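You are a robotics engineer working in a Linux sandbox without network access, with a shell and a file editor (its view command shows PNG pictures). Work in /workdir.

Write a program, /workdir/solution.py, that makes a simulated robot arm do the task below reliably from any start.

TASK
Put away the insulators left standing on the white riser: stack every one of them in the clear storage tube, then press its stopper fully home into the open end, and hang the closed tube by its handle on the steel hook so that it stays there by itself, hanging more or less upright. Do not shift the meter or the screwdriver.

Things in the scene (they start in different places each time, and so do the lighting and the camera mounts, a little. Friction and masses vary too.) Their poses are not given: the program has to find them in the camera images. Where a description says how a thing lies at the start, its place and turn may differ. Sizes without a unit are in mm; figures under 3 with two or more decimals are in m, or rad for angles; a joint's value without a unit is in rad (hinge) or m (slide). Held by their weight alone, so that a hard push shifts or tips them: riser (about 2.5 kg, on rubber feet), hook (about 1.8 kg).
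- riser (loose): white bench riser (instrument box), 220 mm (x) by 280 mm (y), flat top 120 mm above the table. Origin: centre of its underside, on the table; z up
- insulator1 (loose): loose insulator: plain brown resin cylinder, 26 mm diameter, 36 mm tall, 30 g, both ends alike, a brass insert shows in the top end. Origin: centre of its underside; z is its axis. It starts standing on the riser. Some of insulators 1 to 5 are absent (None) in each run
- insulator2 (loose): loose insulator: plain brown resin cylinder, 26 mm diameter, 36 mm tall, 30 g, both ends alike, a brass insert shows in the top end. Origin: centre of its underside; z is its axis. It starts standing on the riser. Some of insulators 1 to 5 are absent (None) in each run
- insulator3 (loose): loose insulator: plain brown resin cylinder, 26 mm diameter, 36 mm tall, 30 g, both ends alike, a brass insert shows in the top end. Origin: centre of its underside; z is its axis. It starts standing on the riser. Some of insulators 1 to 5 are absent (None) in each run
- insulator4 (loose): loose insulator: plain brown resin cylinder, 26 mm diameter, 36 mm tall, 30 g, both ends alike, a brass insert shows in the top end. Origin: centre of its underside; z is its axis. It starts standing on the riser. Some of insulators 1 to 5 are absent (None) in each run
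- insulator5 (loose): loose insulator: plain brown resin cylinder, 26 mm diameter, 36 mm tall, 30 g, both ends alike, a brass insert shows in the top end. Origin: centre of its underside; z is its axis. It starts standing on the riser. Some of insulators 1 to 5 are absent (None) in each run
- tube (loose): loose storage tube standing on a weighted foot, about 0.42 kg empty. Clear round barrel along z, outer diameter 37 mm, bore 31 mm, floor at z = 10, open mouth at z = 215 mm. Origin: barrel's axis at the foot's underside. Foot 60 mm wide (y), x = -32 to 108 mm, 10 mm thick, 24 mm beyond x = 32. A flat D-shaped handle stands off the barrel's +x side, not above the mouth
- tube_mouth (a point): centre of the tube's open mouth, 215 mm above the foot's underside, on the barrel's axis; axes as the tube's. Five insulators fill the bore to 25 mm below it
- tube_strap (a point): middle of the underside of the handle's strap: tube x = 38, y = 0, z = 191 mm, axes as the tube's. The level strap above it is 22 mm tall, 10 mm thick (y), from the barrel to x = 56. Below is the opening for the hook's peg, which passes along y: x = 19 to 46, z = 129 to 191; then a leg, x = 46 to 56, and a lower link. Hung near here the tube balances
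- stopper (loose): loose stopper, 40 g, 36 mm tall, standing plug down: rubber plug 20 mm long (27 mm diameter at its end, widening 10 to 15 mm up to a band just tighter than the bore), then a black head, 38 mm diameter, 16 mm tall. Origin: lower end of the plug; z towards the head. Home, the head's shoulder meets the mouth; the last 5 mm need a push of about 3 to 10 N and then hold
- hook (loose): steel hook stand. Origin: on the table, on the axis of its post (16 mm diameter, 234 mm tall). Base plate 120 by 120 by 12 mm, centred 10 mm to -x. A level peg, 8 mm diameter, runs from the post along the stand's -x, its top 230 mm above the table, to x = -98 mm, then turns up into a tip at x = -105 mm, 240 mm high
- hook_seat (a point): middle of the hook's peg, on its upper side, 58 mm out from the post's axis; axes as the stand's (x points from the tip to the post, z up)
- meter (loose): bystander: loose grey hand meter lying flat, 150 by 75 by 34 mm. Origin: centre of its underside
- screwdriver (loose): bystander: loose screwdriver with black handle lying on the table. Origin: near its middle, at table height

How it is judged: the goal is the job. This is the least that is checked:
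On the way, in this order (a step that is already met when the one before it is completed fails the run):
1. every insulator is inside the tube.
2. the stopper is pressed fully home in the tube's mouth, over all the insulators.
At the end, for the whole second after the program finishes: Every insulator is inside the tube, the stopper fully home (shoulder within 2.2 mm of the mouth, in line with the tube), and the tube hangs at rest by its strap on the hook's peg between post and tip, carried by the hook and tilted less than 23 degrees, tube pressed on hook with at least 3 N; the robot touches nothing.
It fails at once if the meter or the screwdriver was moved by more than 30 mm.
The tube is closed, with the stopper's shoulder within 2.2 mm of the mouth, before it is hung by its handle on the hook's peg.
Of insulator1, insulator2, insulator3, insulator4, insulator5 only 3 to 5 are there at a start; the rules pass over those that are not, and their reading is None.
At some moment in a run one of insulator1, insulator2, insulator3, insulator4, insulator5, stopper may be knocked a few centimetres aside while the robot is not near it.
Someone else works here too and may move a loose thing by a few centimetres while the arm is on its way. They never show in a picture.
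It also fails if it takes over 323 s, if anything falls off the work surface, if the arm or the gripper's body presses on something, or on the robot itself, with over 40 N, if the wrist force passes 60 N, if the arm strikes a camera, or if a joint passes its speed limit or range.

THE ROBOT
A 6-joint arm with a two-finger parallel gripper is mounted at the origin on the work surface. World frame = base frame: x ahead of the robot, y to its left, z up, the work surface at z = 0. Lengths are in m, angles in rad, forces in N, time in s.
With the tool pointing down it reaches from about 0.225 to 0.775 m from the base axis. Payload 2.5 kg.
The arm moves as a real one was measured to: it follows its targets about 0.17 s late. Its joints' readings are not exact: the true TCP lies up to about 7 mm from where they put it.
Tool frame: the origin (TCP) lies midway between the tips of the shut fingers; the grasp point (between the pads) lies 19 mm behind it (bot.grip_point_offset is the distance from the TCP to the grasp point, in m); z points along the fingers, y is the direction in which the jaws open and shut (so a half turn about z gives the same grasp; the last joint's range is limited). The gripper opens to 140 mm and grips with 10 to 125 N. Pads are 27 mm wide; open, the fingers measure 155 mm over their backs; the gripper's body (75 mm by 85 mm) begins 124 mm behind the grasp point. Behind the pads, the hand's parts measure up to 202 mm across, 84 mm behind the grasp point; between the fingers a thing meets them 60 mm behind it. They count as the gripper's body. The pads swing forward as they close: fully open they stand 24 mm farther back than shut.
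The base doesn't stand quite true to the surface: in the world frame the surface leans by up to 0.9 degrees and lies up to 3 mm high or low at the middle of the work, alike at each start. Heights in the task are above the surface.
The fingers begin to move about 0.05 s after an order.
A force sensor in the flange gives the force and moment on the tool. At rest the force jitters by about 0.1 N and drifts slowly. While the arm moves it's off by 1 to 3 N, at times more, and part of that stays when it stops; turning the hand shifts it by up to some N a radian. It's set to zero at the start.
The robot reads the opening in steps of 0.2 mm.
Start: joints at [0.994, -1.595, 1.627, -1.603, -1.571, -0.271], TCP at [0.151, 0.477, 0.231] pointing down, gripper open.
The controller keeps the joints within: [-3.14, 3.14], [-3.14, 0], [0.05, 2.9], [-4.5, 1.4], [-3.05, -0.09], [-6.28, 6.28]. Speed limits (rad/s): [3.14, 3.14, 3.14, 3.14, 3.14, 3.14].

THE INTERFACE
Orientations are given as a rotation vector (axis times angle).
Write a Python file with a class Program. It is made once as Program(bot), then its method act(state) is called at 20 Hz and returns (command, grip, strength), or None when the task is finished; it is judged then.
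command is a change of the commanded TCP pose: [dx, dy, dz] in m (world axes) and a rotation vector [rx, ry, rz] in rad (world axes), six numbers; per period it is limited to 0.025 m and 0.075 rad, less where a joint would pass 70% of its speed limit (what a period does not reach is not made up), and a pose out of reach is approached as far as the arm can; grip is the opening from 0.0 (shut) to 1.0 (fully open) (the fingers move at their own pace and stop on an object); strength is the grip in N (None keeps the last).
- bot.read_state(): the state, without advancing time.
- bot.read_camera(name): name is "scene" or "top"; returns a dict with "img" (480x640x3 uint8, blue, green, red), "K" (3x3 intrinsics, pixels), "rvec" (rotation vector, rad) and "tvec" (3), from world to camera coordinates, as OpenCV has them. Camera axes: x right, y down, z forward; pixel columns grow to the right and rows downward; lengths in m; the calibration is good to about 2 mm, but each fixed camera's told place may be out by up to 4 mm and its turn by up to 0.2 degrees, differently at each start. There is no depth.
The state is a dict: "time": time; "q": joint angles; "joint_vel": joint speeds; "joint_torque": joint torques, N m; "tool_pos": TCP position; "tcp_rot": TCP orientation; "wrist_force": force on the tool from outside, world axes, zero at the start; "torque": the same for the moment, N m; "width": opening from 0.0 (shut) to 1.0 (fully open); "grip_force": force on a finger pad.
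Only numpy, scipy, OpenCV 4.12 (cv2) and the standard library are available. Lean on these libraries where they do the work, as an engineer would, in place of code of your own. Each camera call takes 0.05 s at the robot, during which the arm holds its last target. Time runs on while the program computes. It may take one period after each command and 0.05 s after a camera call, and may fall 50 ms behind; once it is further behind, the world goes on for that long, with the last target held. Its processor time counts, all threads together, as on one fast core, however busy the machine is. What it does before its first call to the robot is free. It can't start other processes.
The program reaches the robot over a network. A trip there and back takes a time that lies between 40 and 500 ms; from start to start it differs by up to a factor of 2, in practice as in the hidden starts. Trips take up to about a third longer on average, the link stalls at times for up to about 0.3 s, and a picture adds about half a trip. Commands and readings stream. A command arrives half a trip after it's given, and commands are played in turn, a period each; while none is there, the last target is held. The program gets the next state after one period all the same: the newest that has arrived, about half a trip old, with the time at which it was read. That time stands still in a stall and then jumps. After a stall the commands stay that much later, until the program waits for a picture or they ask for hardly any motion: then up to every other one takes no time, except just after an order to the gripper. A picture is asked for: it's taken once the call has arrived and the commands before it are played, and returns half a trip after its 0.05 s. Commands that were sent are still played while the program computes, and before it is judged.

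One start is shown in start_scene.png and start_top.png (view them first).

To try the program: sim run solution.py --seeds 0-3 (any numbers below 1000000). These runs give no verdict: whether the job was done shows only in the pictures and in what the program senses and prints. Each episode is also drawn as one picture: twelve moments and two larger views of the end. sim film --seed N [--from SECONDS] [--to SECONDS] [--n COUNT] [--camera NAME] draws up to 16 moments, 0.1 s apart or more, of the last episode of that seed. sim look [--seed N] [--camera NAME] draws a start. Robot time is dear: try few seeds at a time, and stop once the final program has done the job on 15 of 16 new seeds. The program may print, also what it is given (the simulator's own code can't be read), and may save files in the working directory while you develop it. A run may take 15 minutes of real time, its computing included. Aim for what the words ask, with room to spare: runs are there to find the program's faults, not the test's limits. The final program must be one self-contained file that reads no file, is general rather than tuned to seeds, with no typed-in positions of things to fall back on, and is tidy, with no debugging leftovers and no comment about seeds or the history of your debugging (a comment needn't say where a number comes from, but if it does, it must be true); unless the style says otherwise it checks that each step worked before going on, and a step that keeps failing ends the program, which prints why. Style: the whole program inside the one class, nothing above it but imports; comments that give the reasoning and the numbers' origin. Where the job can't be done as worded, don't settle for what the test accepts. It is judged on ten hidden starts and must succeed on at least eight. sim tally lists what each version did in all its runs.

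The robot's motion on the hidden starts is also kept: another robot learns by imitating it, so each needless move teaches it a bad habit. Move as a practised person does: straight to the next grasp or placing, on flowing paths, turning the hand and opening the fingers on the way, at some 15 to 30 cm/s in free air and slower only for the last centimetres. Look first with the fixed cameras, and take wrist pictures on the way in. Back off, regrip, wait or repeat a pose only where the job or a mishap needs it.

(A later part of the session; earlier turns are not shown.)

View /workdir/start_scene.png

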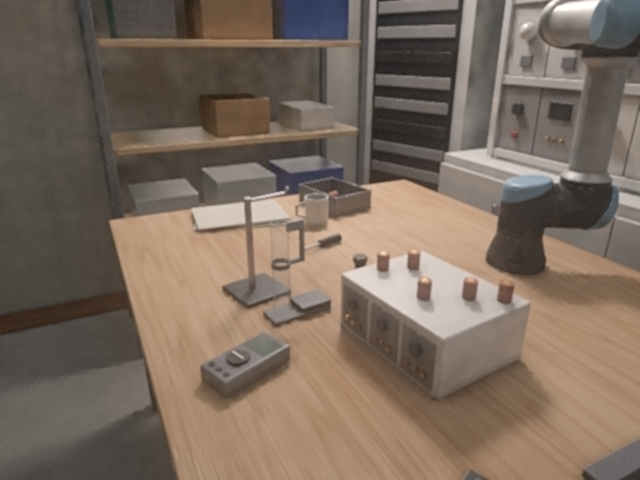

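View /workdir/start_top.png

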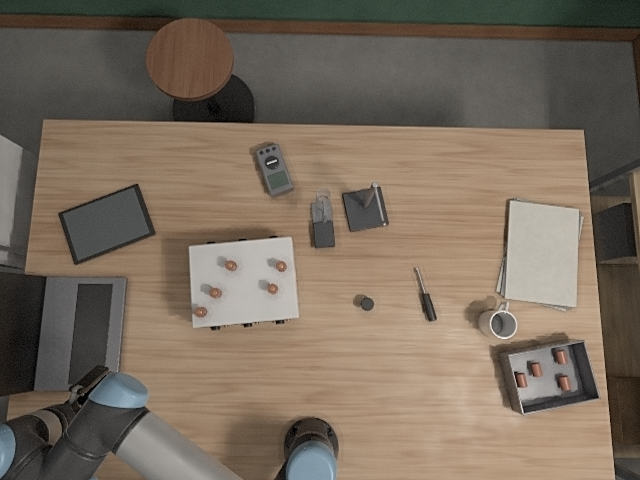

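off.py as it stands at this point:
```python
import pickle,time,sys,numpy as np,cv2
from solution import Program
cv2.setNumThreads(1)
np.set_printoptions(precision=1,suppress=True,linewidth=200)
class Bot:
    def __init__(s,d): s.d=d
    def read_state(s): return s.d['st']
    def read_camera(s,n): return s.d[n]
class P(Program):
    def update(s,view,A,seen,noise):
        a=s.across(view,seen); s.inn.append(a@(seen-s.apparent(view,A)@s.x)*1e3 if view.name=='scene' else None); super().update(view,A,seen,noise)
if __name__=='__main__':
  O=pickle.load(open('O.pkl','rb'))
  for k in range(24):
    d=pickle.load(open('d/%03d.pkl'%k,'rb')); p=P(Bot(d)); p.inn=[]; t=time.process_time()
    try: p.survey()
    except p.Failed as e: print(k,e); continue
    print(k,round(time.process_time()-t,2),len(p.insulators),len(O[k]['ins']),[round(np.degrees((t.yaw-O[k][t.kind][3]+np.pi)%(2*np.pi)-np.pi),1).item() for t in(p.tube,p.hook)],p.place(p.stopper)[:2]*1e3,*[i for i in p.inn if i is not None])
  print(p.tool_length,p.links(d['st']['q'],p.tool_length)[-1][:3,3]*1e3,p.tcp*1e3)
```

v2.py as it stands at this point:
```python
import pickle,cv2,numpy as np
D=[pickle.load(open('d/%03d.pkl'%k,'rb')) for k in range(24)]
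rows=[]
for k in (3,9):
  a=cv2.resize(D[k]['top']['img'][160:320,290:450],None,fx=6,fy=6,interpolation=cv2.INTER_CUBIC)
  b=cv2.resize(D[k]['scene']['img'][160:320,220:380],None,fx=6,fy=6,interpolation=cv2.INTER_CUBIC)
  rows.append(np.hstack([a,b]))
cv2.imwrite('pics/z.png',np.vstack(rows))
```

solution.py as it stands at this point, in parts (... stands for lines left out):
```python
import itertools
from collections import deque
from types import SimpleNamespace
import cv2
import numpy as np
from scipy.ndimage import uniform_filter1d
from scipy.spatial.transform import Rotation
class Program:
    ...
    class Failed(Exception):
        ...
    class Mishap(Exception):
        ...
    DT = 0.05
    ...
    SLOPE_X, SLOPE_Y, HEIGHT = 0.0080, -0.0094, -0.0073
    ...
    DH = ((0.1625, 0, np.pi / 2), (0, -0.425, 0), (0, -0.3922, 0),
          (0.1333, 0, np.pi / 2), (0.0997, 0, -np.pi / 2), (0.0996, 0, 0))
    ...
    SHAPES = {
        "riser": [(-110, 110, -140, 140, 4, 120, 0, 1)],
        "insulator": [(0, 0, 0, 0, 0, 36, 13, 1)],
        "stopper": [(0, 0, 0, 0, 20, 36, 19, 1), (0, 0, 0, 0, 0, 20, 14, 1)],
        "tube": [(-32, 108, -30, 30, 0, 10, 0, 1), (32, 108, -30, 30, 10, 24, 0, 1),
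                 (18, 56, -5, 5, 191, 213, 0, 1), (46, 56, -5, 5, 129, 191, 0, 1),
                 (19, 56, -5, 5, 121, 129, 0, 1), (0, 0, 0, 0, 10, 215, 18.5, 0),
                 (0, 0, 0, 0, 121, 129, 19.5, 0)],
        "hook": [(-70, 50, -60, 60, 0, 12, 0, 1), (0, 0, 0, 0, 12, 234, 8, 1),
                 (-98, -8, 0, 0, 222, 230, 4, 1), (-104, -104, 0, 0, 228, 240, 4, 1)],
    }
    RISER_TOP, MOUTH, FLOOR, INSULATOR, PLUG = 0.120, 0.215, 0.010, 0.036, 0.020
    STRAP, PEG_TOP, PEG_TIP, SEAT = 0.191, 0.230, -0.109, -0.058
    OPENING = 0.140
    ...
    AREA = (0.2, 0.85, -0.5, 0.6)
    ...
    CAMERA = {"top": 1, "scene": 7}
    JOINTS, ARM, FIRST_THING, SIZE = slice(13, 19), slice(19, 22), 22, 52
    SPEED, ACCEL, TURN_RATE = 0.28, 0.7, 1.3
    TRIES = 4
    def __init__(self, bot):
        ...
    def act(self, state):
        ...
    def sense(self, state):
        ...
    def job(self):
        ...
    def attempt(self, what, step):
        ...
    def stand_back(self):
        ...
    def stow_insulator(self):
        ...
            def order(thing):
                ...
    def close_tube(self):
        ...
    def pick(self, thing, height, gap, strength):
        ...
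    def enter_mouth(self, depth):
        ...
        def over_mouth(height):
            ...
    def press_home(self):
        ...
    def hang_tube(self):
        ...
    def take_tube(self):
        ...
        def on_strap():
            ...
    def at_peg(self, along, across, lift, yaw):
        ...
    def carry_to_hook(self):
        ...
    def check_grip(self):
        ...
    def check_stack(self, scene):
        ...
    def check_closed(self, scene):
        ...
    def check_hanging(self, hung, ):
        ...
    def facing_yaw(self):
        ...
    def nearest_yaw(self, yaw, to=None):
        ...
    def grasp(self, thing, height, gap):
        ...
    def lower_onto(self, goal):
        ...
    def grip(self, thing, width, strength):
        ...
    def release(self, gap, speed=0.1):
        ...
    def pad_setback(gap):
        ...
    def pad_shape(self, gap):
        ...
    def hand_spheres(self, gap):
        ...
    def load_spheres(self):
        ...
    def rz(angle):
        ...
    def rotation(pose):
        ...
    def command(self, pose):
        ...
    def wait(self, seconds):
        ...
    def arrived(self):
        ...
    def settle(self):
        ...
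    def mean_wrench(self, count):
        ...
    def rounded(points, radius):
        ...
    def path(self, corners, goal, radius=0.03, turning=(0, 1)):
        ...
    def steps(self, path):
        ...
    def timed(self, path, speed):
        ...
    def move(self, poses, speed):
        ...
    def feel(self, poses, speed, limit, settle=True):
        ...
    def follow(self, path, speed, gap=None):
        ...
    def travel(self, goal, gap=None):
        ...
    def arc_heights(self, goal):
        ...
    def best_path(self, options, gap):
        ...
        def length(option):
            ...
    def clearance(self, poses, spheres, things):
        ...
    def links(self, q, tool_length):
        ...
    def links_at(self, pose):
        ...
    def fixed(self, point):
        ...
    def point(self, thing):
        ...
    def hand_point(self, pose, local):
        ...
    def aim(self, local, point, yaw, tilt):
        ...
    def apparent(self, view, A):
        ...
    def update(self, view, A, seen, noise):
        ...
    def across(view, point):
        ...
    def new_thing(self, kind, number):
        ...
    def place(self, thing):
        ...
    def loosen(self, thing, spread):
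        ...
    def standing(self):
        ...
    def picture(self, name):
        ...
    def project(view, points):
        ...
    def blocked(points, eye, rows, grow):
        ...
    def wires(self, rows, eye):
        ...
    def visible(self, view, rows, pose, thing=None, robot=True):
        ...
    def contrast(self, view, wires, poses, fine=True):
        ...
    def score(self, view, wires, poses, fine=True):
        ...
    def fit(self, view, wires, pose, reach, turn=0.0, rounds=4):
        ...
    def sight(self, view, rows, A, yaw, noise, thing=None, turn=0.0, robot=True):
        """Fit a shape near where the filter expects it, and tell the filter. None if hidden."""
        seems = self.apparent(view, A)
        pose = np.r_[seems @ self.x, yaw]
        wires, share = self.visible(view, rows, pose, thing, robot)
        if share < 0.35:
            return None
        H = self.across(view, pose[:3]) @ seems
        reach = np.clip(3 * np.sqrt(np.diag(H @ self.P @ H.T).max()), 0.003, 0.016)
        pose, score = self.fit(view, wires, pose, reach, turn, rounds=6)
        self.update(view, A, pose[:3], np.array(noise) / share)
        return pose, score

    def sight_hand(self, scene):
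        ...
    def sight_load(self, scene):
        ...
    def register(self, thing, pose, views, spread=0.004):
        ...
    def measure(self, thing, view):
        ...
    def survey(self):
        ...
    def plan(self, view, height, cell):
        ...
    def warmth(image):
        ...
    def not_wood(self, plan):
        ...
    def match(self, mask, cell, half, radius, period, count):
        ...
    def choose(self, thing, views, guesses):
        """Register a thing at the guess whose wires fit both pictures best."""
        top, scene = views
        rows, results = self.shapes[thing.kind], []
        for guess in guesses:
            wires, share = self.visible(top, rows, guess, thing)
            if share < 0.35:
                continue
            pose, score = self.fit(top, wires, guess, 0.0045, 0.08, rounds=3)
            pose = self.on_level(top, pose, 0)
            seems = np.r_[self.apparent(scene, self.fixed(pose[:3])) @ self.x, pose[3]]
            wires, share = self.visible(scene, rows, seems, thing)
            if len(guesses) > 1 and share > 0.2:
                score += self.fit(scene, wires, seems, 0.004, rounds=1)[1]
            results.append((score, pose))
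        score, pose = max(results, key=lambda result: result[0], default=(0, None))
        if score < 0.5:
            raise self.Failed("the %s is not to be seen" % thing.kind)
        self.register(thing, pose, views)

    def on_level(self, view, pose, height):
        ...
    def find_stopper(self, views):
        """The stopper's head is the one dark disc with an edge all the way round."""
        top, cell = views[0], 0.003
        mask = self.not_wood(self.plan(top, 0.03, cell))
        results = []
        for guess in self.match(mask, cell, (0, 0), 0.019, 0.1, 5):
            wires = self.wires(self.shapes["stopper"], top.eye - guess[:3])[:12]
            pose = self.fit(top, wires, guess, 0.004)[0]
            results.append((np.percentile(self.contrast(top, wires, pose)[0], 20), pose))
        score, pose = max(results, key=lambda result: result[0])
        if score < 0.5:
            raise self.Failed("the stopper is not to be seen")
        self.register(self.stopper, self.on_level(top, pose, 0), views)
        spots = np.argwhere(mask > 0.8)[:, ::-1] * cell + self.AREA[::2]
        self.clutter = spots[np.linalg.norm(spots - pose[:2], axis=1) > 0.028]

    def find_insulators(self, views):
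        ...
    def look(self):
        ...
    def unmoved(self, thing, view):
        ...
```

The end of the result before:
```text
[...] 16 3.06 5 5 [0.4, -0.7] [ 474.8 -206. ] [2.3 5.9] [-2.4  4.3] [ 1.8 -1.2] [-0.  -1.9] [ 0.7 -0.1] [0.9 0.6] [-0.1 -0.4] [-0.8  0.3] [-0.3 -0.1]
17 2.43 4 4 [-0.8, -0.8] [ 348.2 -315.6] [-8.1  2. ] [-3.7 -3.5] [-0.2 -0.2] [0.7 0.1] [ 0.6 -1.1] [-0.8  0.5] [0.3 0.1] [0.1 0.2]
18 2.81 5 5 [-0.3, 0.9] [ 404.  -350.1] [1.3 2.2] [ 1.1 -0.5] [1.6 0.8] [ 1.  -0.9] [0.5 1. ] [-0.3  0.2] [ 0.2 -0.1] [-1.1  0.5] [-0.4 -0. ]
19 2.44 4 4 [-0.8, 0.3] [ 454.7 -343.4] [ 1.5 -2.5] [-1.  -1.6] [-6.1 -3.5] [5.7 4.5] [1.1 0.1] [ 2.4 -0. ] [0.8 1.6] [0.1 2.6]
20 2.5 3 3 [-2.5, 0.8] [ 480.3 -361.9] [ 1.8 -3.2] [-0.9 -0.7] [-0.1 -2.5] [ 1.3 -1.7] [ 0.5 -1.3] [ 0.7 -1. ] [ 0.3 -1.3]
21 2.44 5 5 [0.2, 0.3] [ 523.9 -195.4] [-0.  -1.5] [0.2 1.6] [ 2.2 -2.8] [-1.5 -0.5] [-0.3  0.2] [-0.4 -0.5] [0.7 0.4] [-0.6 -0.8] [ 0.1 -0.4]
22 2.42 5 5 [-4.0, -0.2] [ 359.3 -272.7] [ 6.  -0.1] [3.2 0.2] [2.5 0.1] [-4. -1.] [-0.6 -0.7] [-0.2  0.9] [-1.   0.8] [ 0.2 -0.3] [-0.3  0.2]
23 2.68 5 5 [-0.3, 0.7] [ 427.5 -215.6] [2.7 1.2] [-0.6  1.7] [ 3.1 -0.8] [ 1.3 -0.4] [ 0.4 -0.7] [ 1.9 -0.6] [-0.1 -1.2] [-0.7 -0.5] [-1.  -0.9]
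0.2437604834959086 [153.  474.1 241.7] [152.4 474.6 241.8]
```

```bash
cd /workdir; cat > ed.py <<'E'
import re
def sub(name,new,fn='solution.py'):
    s=open(fn).read()
    m=re.search(r'^(    @staticmethod\n)?    def %s\(.*?(?=^    (def |@|# -----|# A point)|\Z)'%name,s,re.S|re.M)
    assert m,name
    open(fn,'w').write(s[:m.start()]+(new.strip('\n')+'\n\n' if new else '')+s[m.end():])
def rep(a,b,fn='solution.py'):
    s=open(fn).read(); assert s.count(a)==1,(s.count(a),a); open(fn,'w').write(s.replace(a,b))
E
cat > e1.py <<'E'
from ed import *
sub('contrast','''
    def outline(self, view, wires, pose):
        """The wires' ends in the picture."""
        return self.project(view, wires @ self.rz(pose[3]).T + pose[:3])

    def contrast(self, view, ends, offsets=(0,)):
        """The picture's edge strength along each wire, for each sideways offset in pixels.

        The strength saturates, so that many faint edges (the clear barrel's) outvote a bold one.
        """
        run = ends[:, 1] - ends[:, 0]
        normal = run[:, ::-1] * [1, -1] / (np.linalg.norm(run, axis=1)[:, None] + 1e-9)
        spots = ends[:, 0] + run * np.array([1, 3, 5])[:, None, None] / 6
        spots = (spots[:, :, None] + normal[:, None] * np.array(offsets)[:, None]).astype(np.float32)
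        gx, gy = (sum(cv2.remap(g, spot, None, cv2.INTER_CUBIC) for spot in spots) / 3
                  for g in view.gradient)
        u, v = normal.T[:, :, None, None].astype(np.float32)
        across, along = (np.sqrt(np.einsum("ijk,ijk->ij", g, g)) for g in (gx * u + gy * v, gx * v - gy * u))
        return np.log1p(np.maximum(across - along, 0) / 8), normal
''')
sub('score','')
sub('fit','''
    def fit(self, view, wires, pose, reach, turn=0.0, rounds=3):
        """Slide a wire model across the line of sight, and turn it, to where it fits best.

        Each wire's edge strength is read once along its normal, and a whole grid of small moves
        is scored from those profiles. Every round searches a finer grid about the last best.
        """
        middle = self.rz(pose[3]) @ wires.mean((0, 1))
        axes = np.c_[self.across(view, pose[:3]), [0, 0]] * reach
        counts = [max(4, int(reach / 0.001))] * 2
        if turn:
            axes = np.vstack([axes, np.array([middle[1], -middle[0], 0, 1]) * turn])
            counts.append(4)
        for _ in range(rounds):
            ends = self.outline(view, wires, pose)
            run = ends[:, 1] - ends[:, 0]
            length = np.linalg.norm(run, axis=1) + 1e-9
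            normal = run[:, ::-1] * [1, -1] / length[:, None]
            slopes = np.array([((self.outline(view, wires, pose + axis) - ends).mean(1) * normal).sum(1)
                               for axis in axes])
            span = np.abs(slopes).sum(0).max() + 1e-3
            profiles = self.contrast(view, ends, np.linspace(-span, span, 49))[0]
            profiles = (profiles * (length / length.sum())[:, None]).astype(np.float32)
            moves = np.stack(np.meshgrid(*[np.linspace(-1, 1, 2 * n + 1) for n in counts]), -1)
            moves = moves.reshape(-1, len(axes))
            columns = (moves @ slopes * (24 / span) + 24).astype(np.float32)
            rows = np.broadcast_to(np.arange(len(wires), dtype=np.float32), columns.shape).copy()
            scores = cv2.remap(profiles, columns, rows, cv2.INTER_LINEAR).sum(1)
            pose = pose + moves[scores.argmax()] @ axes
            axes, counts = axes * (1.5 / np.array(counts))[:, None], [4] * len(axes)
        return pose, scores.max()
''')
rep("reach, turn, rounds=6)","reach, turn)")
rep("0.0045, 0.08, rounds=3)","0.006, 0.1, rounds=2)")
rep("self.contrast(top, wires, pose)[0]","self.contrast(top, self.outline(top, wires, pose))[0]")
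E
python3 e1.py; OMP_NUM_THREADS=1 python3 off.py;  OMP_NUM_THREADS=1 python3 -m cProfile -s cumtime off.py | grep -A32 cumul
cat >> off.py <<'E'
def overlay(p,view,items,centre,half=35,size=480):
    c=p.project(view,np.array(centre)[None])[0].astype(int); S=size/(2*half)
    im=cv2.getRectSubPix(view.image,(2*half,2*half),(float(c[0])-.5,float(c[1])-.5)); im=cv2.resize(im,(size,size),interpolation=cv2.INTER_CUBIC).clip(0,255).astype(np.uint8)
    for wires,pose in items:
        for e in p.outline(view,wires,pose):
            e=((e-c+half+.5)*S-.5)*16; cv2.line(im,tuple(e[0].astype(int)),tuple(((e[0]+e[1])/2).astype(int)),(0,255,0),1,cv2.LINE_AA,4)
    return im
E
cat > v5.py <<'E'
from off import *
rows=[]
for k in map(int,sys.argv[1:]):
    d=pickle.load(open('d/%03d.pkl'%k,'rb')); p=P(Bot(d)); p.inn=[]
    try: p.survey()
    except p.Failed: pass
    row=[]
    for t in p.tube,p.hook:
        for n,(v,pose) in t.seen.items():
            row.append(overlay(p,v,[(p.visible(v,p.shapes[t.kind],pose,t)[0],pose)],pose[:3]+p.rz(pose[3])@[.03 if t is p.tube else -.02,0,.1],35 if n=='top' else 62))
    rows.append(np.hstack(row))
cv2.imwrite('pics/z.png',np.vstack(rows))
E
python3 v5.py 19 12 22 14
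```

View /workdir/pics/z.png

```text
0 1.62 5 5 [-1.5, 0.8] [ 524.1 -129.1] [-6.4 -0.3] [0.5 3.3] [2.6 0.4] [-2.2 -0.6] [-0.4  0.5] [-2.9  0.6] [-0.6 -1.1] [-0.6 -0.5] [ 0.3 -0. ]
1 1.59 5 5 [-0.7, 0.4] [ 510.4 -228.3] [ 7.5 -4.1] [-2.6 -1.9] [0.1 1.9] [ 0.7 -3.6] [ 0.1 -1.6] [-0.7 -1.2] [ 0.6 -0.3] [-0.3 -1. ] [-0.3 -1.1]
2 1.6 5 5 [0.9, 0.5] [ 470.8 -162.3] [0.2 1.1] [-1.4 -0.8] [ 2.5 -0.7] [ 0.8 -0.6] [1.1 0.1] [0.1 1.4] [-0.5 -0.2] [-0.1  0.7]
3 2.9 5 5 [0.2, 1.1] [ 447.9 -320.3] [5.4 2.6] [1.3 2.5] [ 2.8 -1.2] [ 0.2 -5. ] [-0.3 -1.4] [-2.5 -0.1] [-0.7 -1.7] [-0.2 -1.5] [-1.2 -1.3]
4 2.53 5 5 [1.0, 0.1] [ 426.7 -133.1] [0.  0.2] [-5.3  2.2] [ 2.2 -2.3] [-1.2 -1.1] [ 1.6 -0.9] [ 0.9 -1.3] [ 0.7 -0.2] [-0.3  0.9] [ 0.9 -0.3]
5 2.41 5 5 [-0.0, 0.4] [ 459.5 -165.1] [-2.6 -0.5] [-3.3 -1.6] [-1.  -0.7] [0.7 1.4] [-0.2 -2.6] [2.9 1.1] [ 1.8 -0.1] [1.1 0.1] [ 0.2 -0.8]
6 1.44 4 4 [-0.8, 0.7] [ 445.5 -324.8] [ 1.8 -0. ] [-0.4 -1.4] [2.1 0.6] [ 0.3 -0.1] [-2.  -0.2] [ 0.2 -0.5] [-0.3 -0.3] [-0.2  0.4]
7 the stopper is not to be seen
8 3.49 3 3 [-0.2, 0.6] [ 340.  -362.2] [5.5 0.5] [-0.4 -1.5] [ 0.1 -0.1] [0.5 0.6] [3.4 0.3] [-0.  -1.3] [ 0.6 -0.1]
9 3.45 4 4 [0.1, 1.1] [ 332.4 -290. ] [-0.1 -0. ] [-0.3 -1.4] [-0.5  1. ] [-1.1 -2.7] [2.  1.5] [-0.5 -1.5] [-1.  -0.8] [0. 0.]
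10 1.65 3 3 [-0.3, 0.3] [ 396.9 -200.3] [1.3 3.6] [-1.2 -1.4] [-0.5 -2. ] [-0.6 -0.8] [ 1.7 -1.3] [ 1.1 -0.6] [ 0.1 -0.2]
11 1.65 5 5 [0.9, 0.2] [ 345.2 -313.8] [-4.1  0.1] [-1.4  0.1] [0.4 0.9] [-0.7 -4.3] [-0.8  0.1] [-0.1  0. ] [ 0.3 -1. ] [ 0.6 -0.9] [-0.4 -1.2]
12 1.57 4 4 [-3.6, 0.8] [ 405.6 -174.7] [-2.8  1.2] [ 1.3 -1.9] [4.7 1.5] [-1.7  0.2] [-0.3 -0.7] [ 1.4 -0.3] [0. 1.] [0.3 0.5]
13 1.7 3 3 [-1.1, 0.9] [ 357.1 -282. ] [ 4.  -1.1] [ 0. -2.] [ 0.7 -1. ] [ 0.4 -0.4] [-0.3 -0.9] [-0.1 -0.5] [ 0.6 -1.7]
14 1.68 3 3 [0.3, 0.8] [ 395.1 -209.9] [-4.1  2.9] [0.6 3.5] [ 3.  -4.5] [-1.1  0.7] [ 0.3 -2.5] [ 0.5 -1.6] [-0.3 -2.1]
15 1.71 3 3 [0.2, -0.2] [ 340.8 -294.2] [-2.2  0.9] [7.1 0.9] [-1.8 -0. ] [-0.1 -3.8] [-0.2 -0.6] [-0.8  0.1] [-1.1 -0.8]
16 1.45 5 5 [1.0, -0.7] [ 473.  -210.1] [2.4 6.2] [-2.4  3.8] [ 1.3 -1.2] [ 0.6 -0.6] [ 0.9 -0.6] [ 0.4 -0.4] [ 0.  -0.8] [-0.9  0.6] [ 0.1 -0.1]
17 1.81 4 4 [-0.4, -0.8] [ 348.2 -315.8] [-8.1  2.1] [-3.7 -3.3] [-0.  -0.3] [ 0.9 -0.4] [-0.   0.4] [-0.6 -0.3] [ 0.1 -0.9] [ 0.3 -0.3]
18 2.58 5 5 [-0.2, 1.2] [ 404.1 -350.1] [1.2 2.3] [ 0.8 -0.6] [1.2 0.7] [ 1.3 -0.8] [0.7 0.6] [0.3 0.1] [ 0.2 -0.3] [-0.9  0.6] [-0.9 -0.6]
19 1.92 4 4 [-0.9, 0.5] [ 454.4 -343.9] [ 1.6 -2.8] [-1.4 -1.5] [-5.4 -3.3] [5.1 4.1] [ 1.2 -0.5] [ 3.2 -0. ] [1.2 1.6] [ 2.2 -0.6]
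20 2.37 3 3 [-3.1, 1.0] [ 480.4 -362.2] [ 1.9 -3.2] [-0.9 -0.8] [-0.5 -2.8] [ 0.3 -0.9] [ 1.1 -1.3] [ 0.4 -1.1] [ 0.9 -1.6]
21 2.14 5 5 [-0.2, 0.4] [ 522.7 -195.4] [ 0.1 -1.4] [0.2 1.5] [-1.1 -0. ] [ 0.6 -3. ] [ 0.6 -0.9] [ 0.3 -0.8] [ 1.2 -0.3] [-0.2 -1.1] [ 0.7 -0.6]
22 1.79 5 5 [-4.2, -0.2] [ 359.3 -272.7] [ 5.9 -0. ] [3.4 0.4] [ 3.1 -0.1] [-4.3 -1.2] [-0.6 -1.1] [-0.3  0.6] [-1.3  0.9] [ 0.1 -0.3] [-0.3  0.1]
23 1.82 5 5 [-0.5, 1.0] [ 427.8 -215. ] [3.8 1.6] [-1.5  1.4] [ 2.7 -1.3] [ 0.7 -0.2] [ 0.2 -0.9] [ 0.8 -0.5] [ 0.  -1.5] [-1.  -0.4] [-0.3 -0.8]
0.2437604834959086 [153.  474.1 241.7] [152.4 474.6 241.8]
   Ordered by: cumulative time

   ncalls  tottime  percall  cumtime  percall filename:lineno(function)
    395/1    0.009    0.000   56.171   56.171 {built-in method builtins.exec}
        1    0.019    0.019   56.170   56.170 off.py:1(<module>)
       24    0.014    0.001   54.663    2.278 solution.py:872(survey)
       96    0.488    0.005   23.866    0.249 solution.py:915(match)
       72    0.019    0.000   23.545    0.327 solution.py:933(choose)
     1656   22.734    0.014   22.734    0.014 {filter2D}
      913    3.507    0.004   21.725    0.024 solution.py:801(fit)
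      386    0.010    0.000   17.752    0.046 solution.py:863(measure)
      386    0.050    0.000   17.733    0.046 solution.py:832(sight)
      193    0.005    0.000   16.537    0.086 solution.py:855(register)
    15788    9.697    0.001    9.697    0.001 {remap}
     2259    1.353    0.001    5.534    0.002 solution.py:786(contrast)
      818    0.320    0.000    4.514    0.006 solution.py:761(visible)
      938    1.228    0.001    3.676    0.004 solution.py:736(wires)
    37850    3.606    0.000    3.606    0.000 {method 'astype' of 'numpy.ndarray' objects}
     6777    0.106    0.000    3.595    0.001 solution.py:795(<genexpr>)
     4518    0.329    0.000    3.489    0.001 {built-in method builtins.sum}
       57    0.007    0.000    3.228    0.057 __init__.py:1(<module>)
       23    0.021    0.001    2.883    0.125 solution.py:975(find_insulators)
       24    0.030    0.001    2.882    0.120 solution.py:959(find_stopper)
       48    0.016    0.000    1.807    0.038 solution.py:706(picture)
    49895    1.411    0.000    1.411    0.000 {method 'reduce' of 'numpy.ufunc' objects}
    490/4    0.009    0.000    1.295    0.324 <frozen importlib._bootstrap>:1349(_find_and_load)
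    489/4    0.005    0.000    1.295    0.324 <frozen importlib._bootstrap>:1304(_find_and_load_unlocked)
    469/4    0.005    0.000    1.294    0.323 <frozen importlib._bootstrap>:911(_load_unlocked)
    381/4    0.003    0.000    1.294    0.323 <frozen importlib._bootstrap_external>:1017(exec_module)
   1161/9    0.004    0.000    1.290    0.143 <frozen importlib._bootstrap>:480(_call_with_frames_removed)
   366/71    0.003    0.000    1.037    0.015 <frozen importlib._bootstrap>:1398(_handle_fromlist)
   466/33    0.002    0.000    1.023    0.031 {built-in method builtins.__import__}
     6083    0.304    0.000    0.963    0.000 numeric.py:1556(cross)
```

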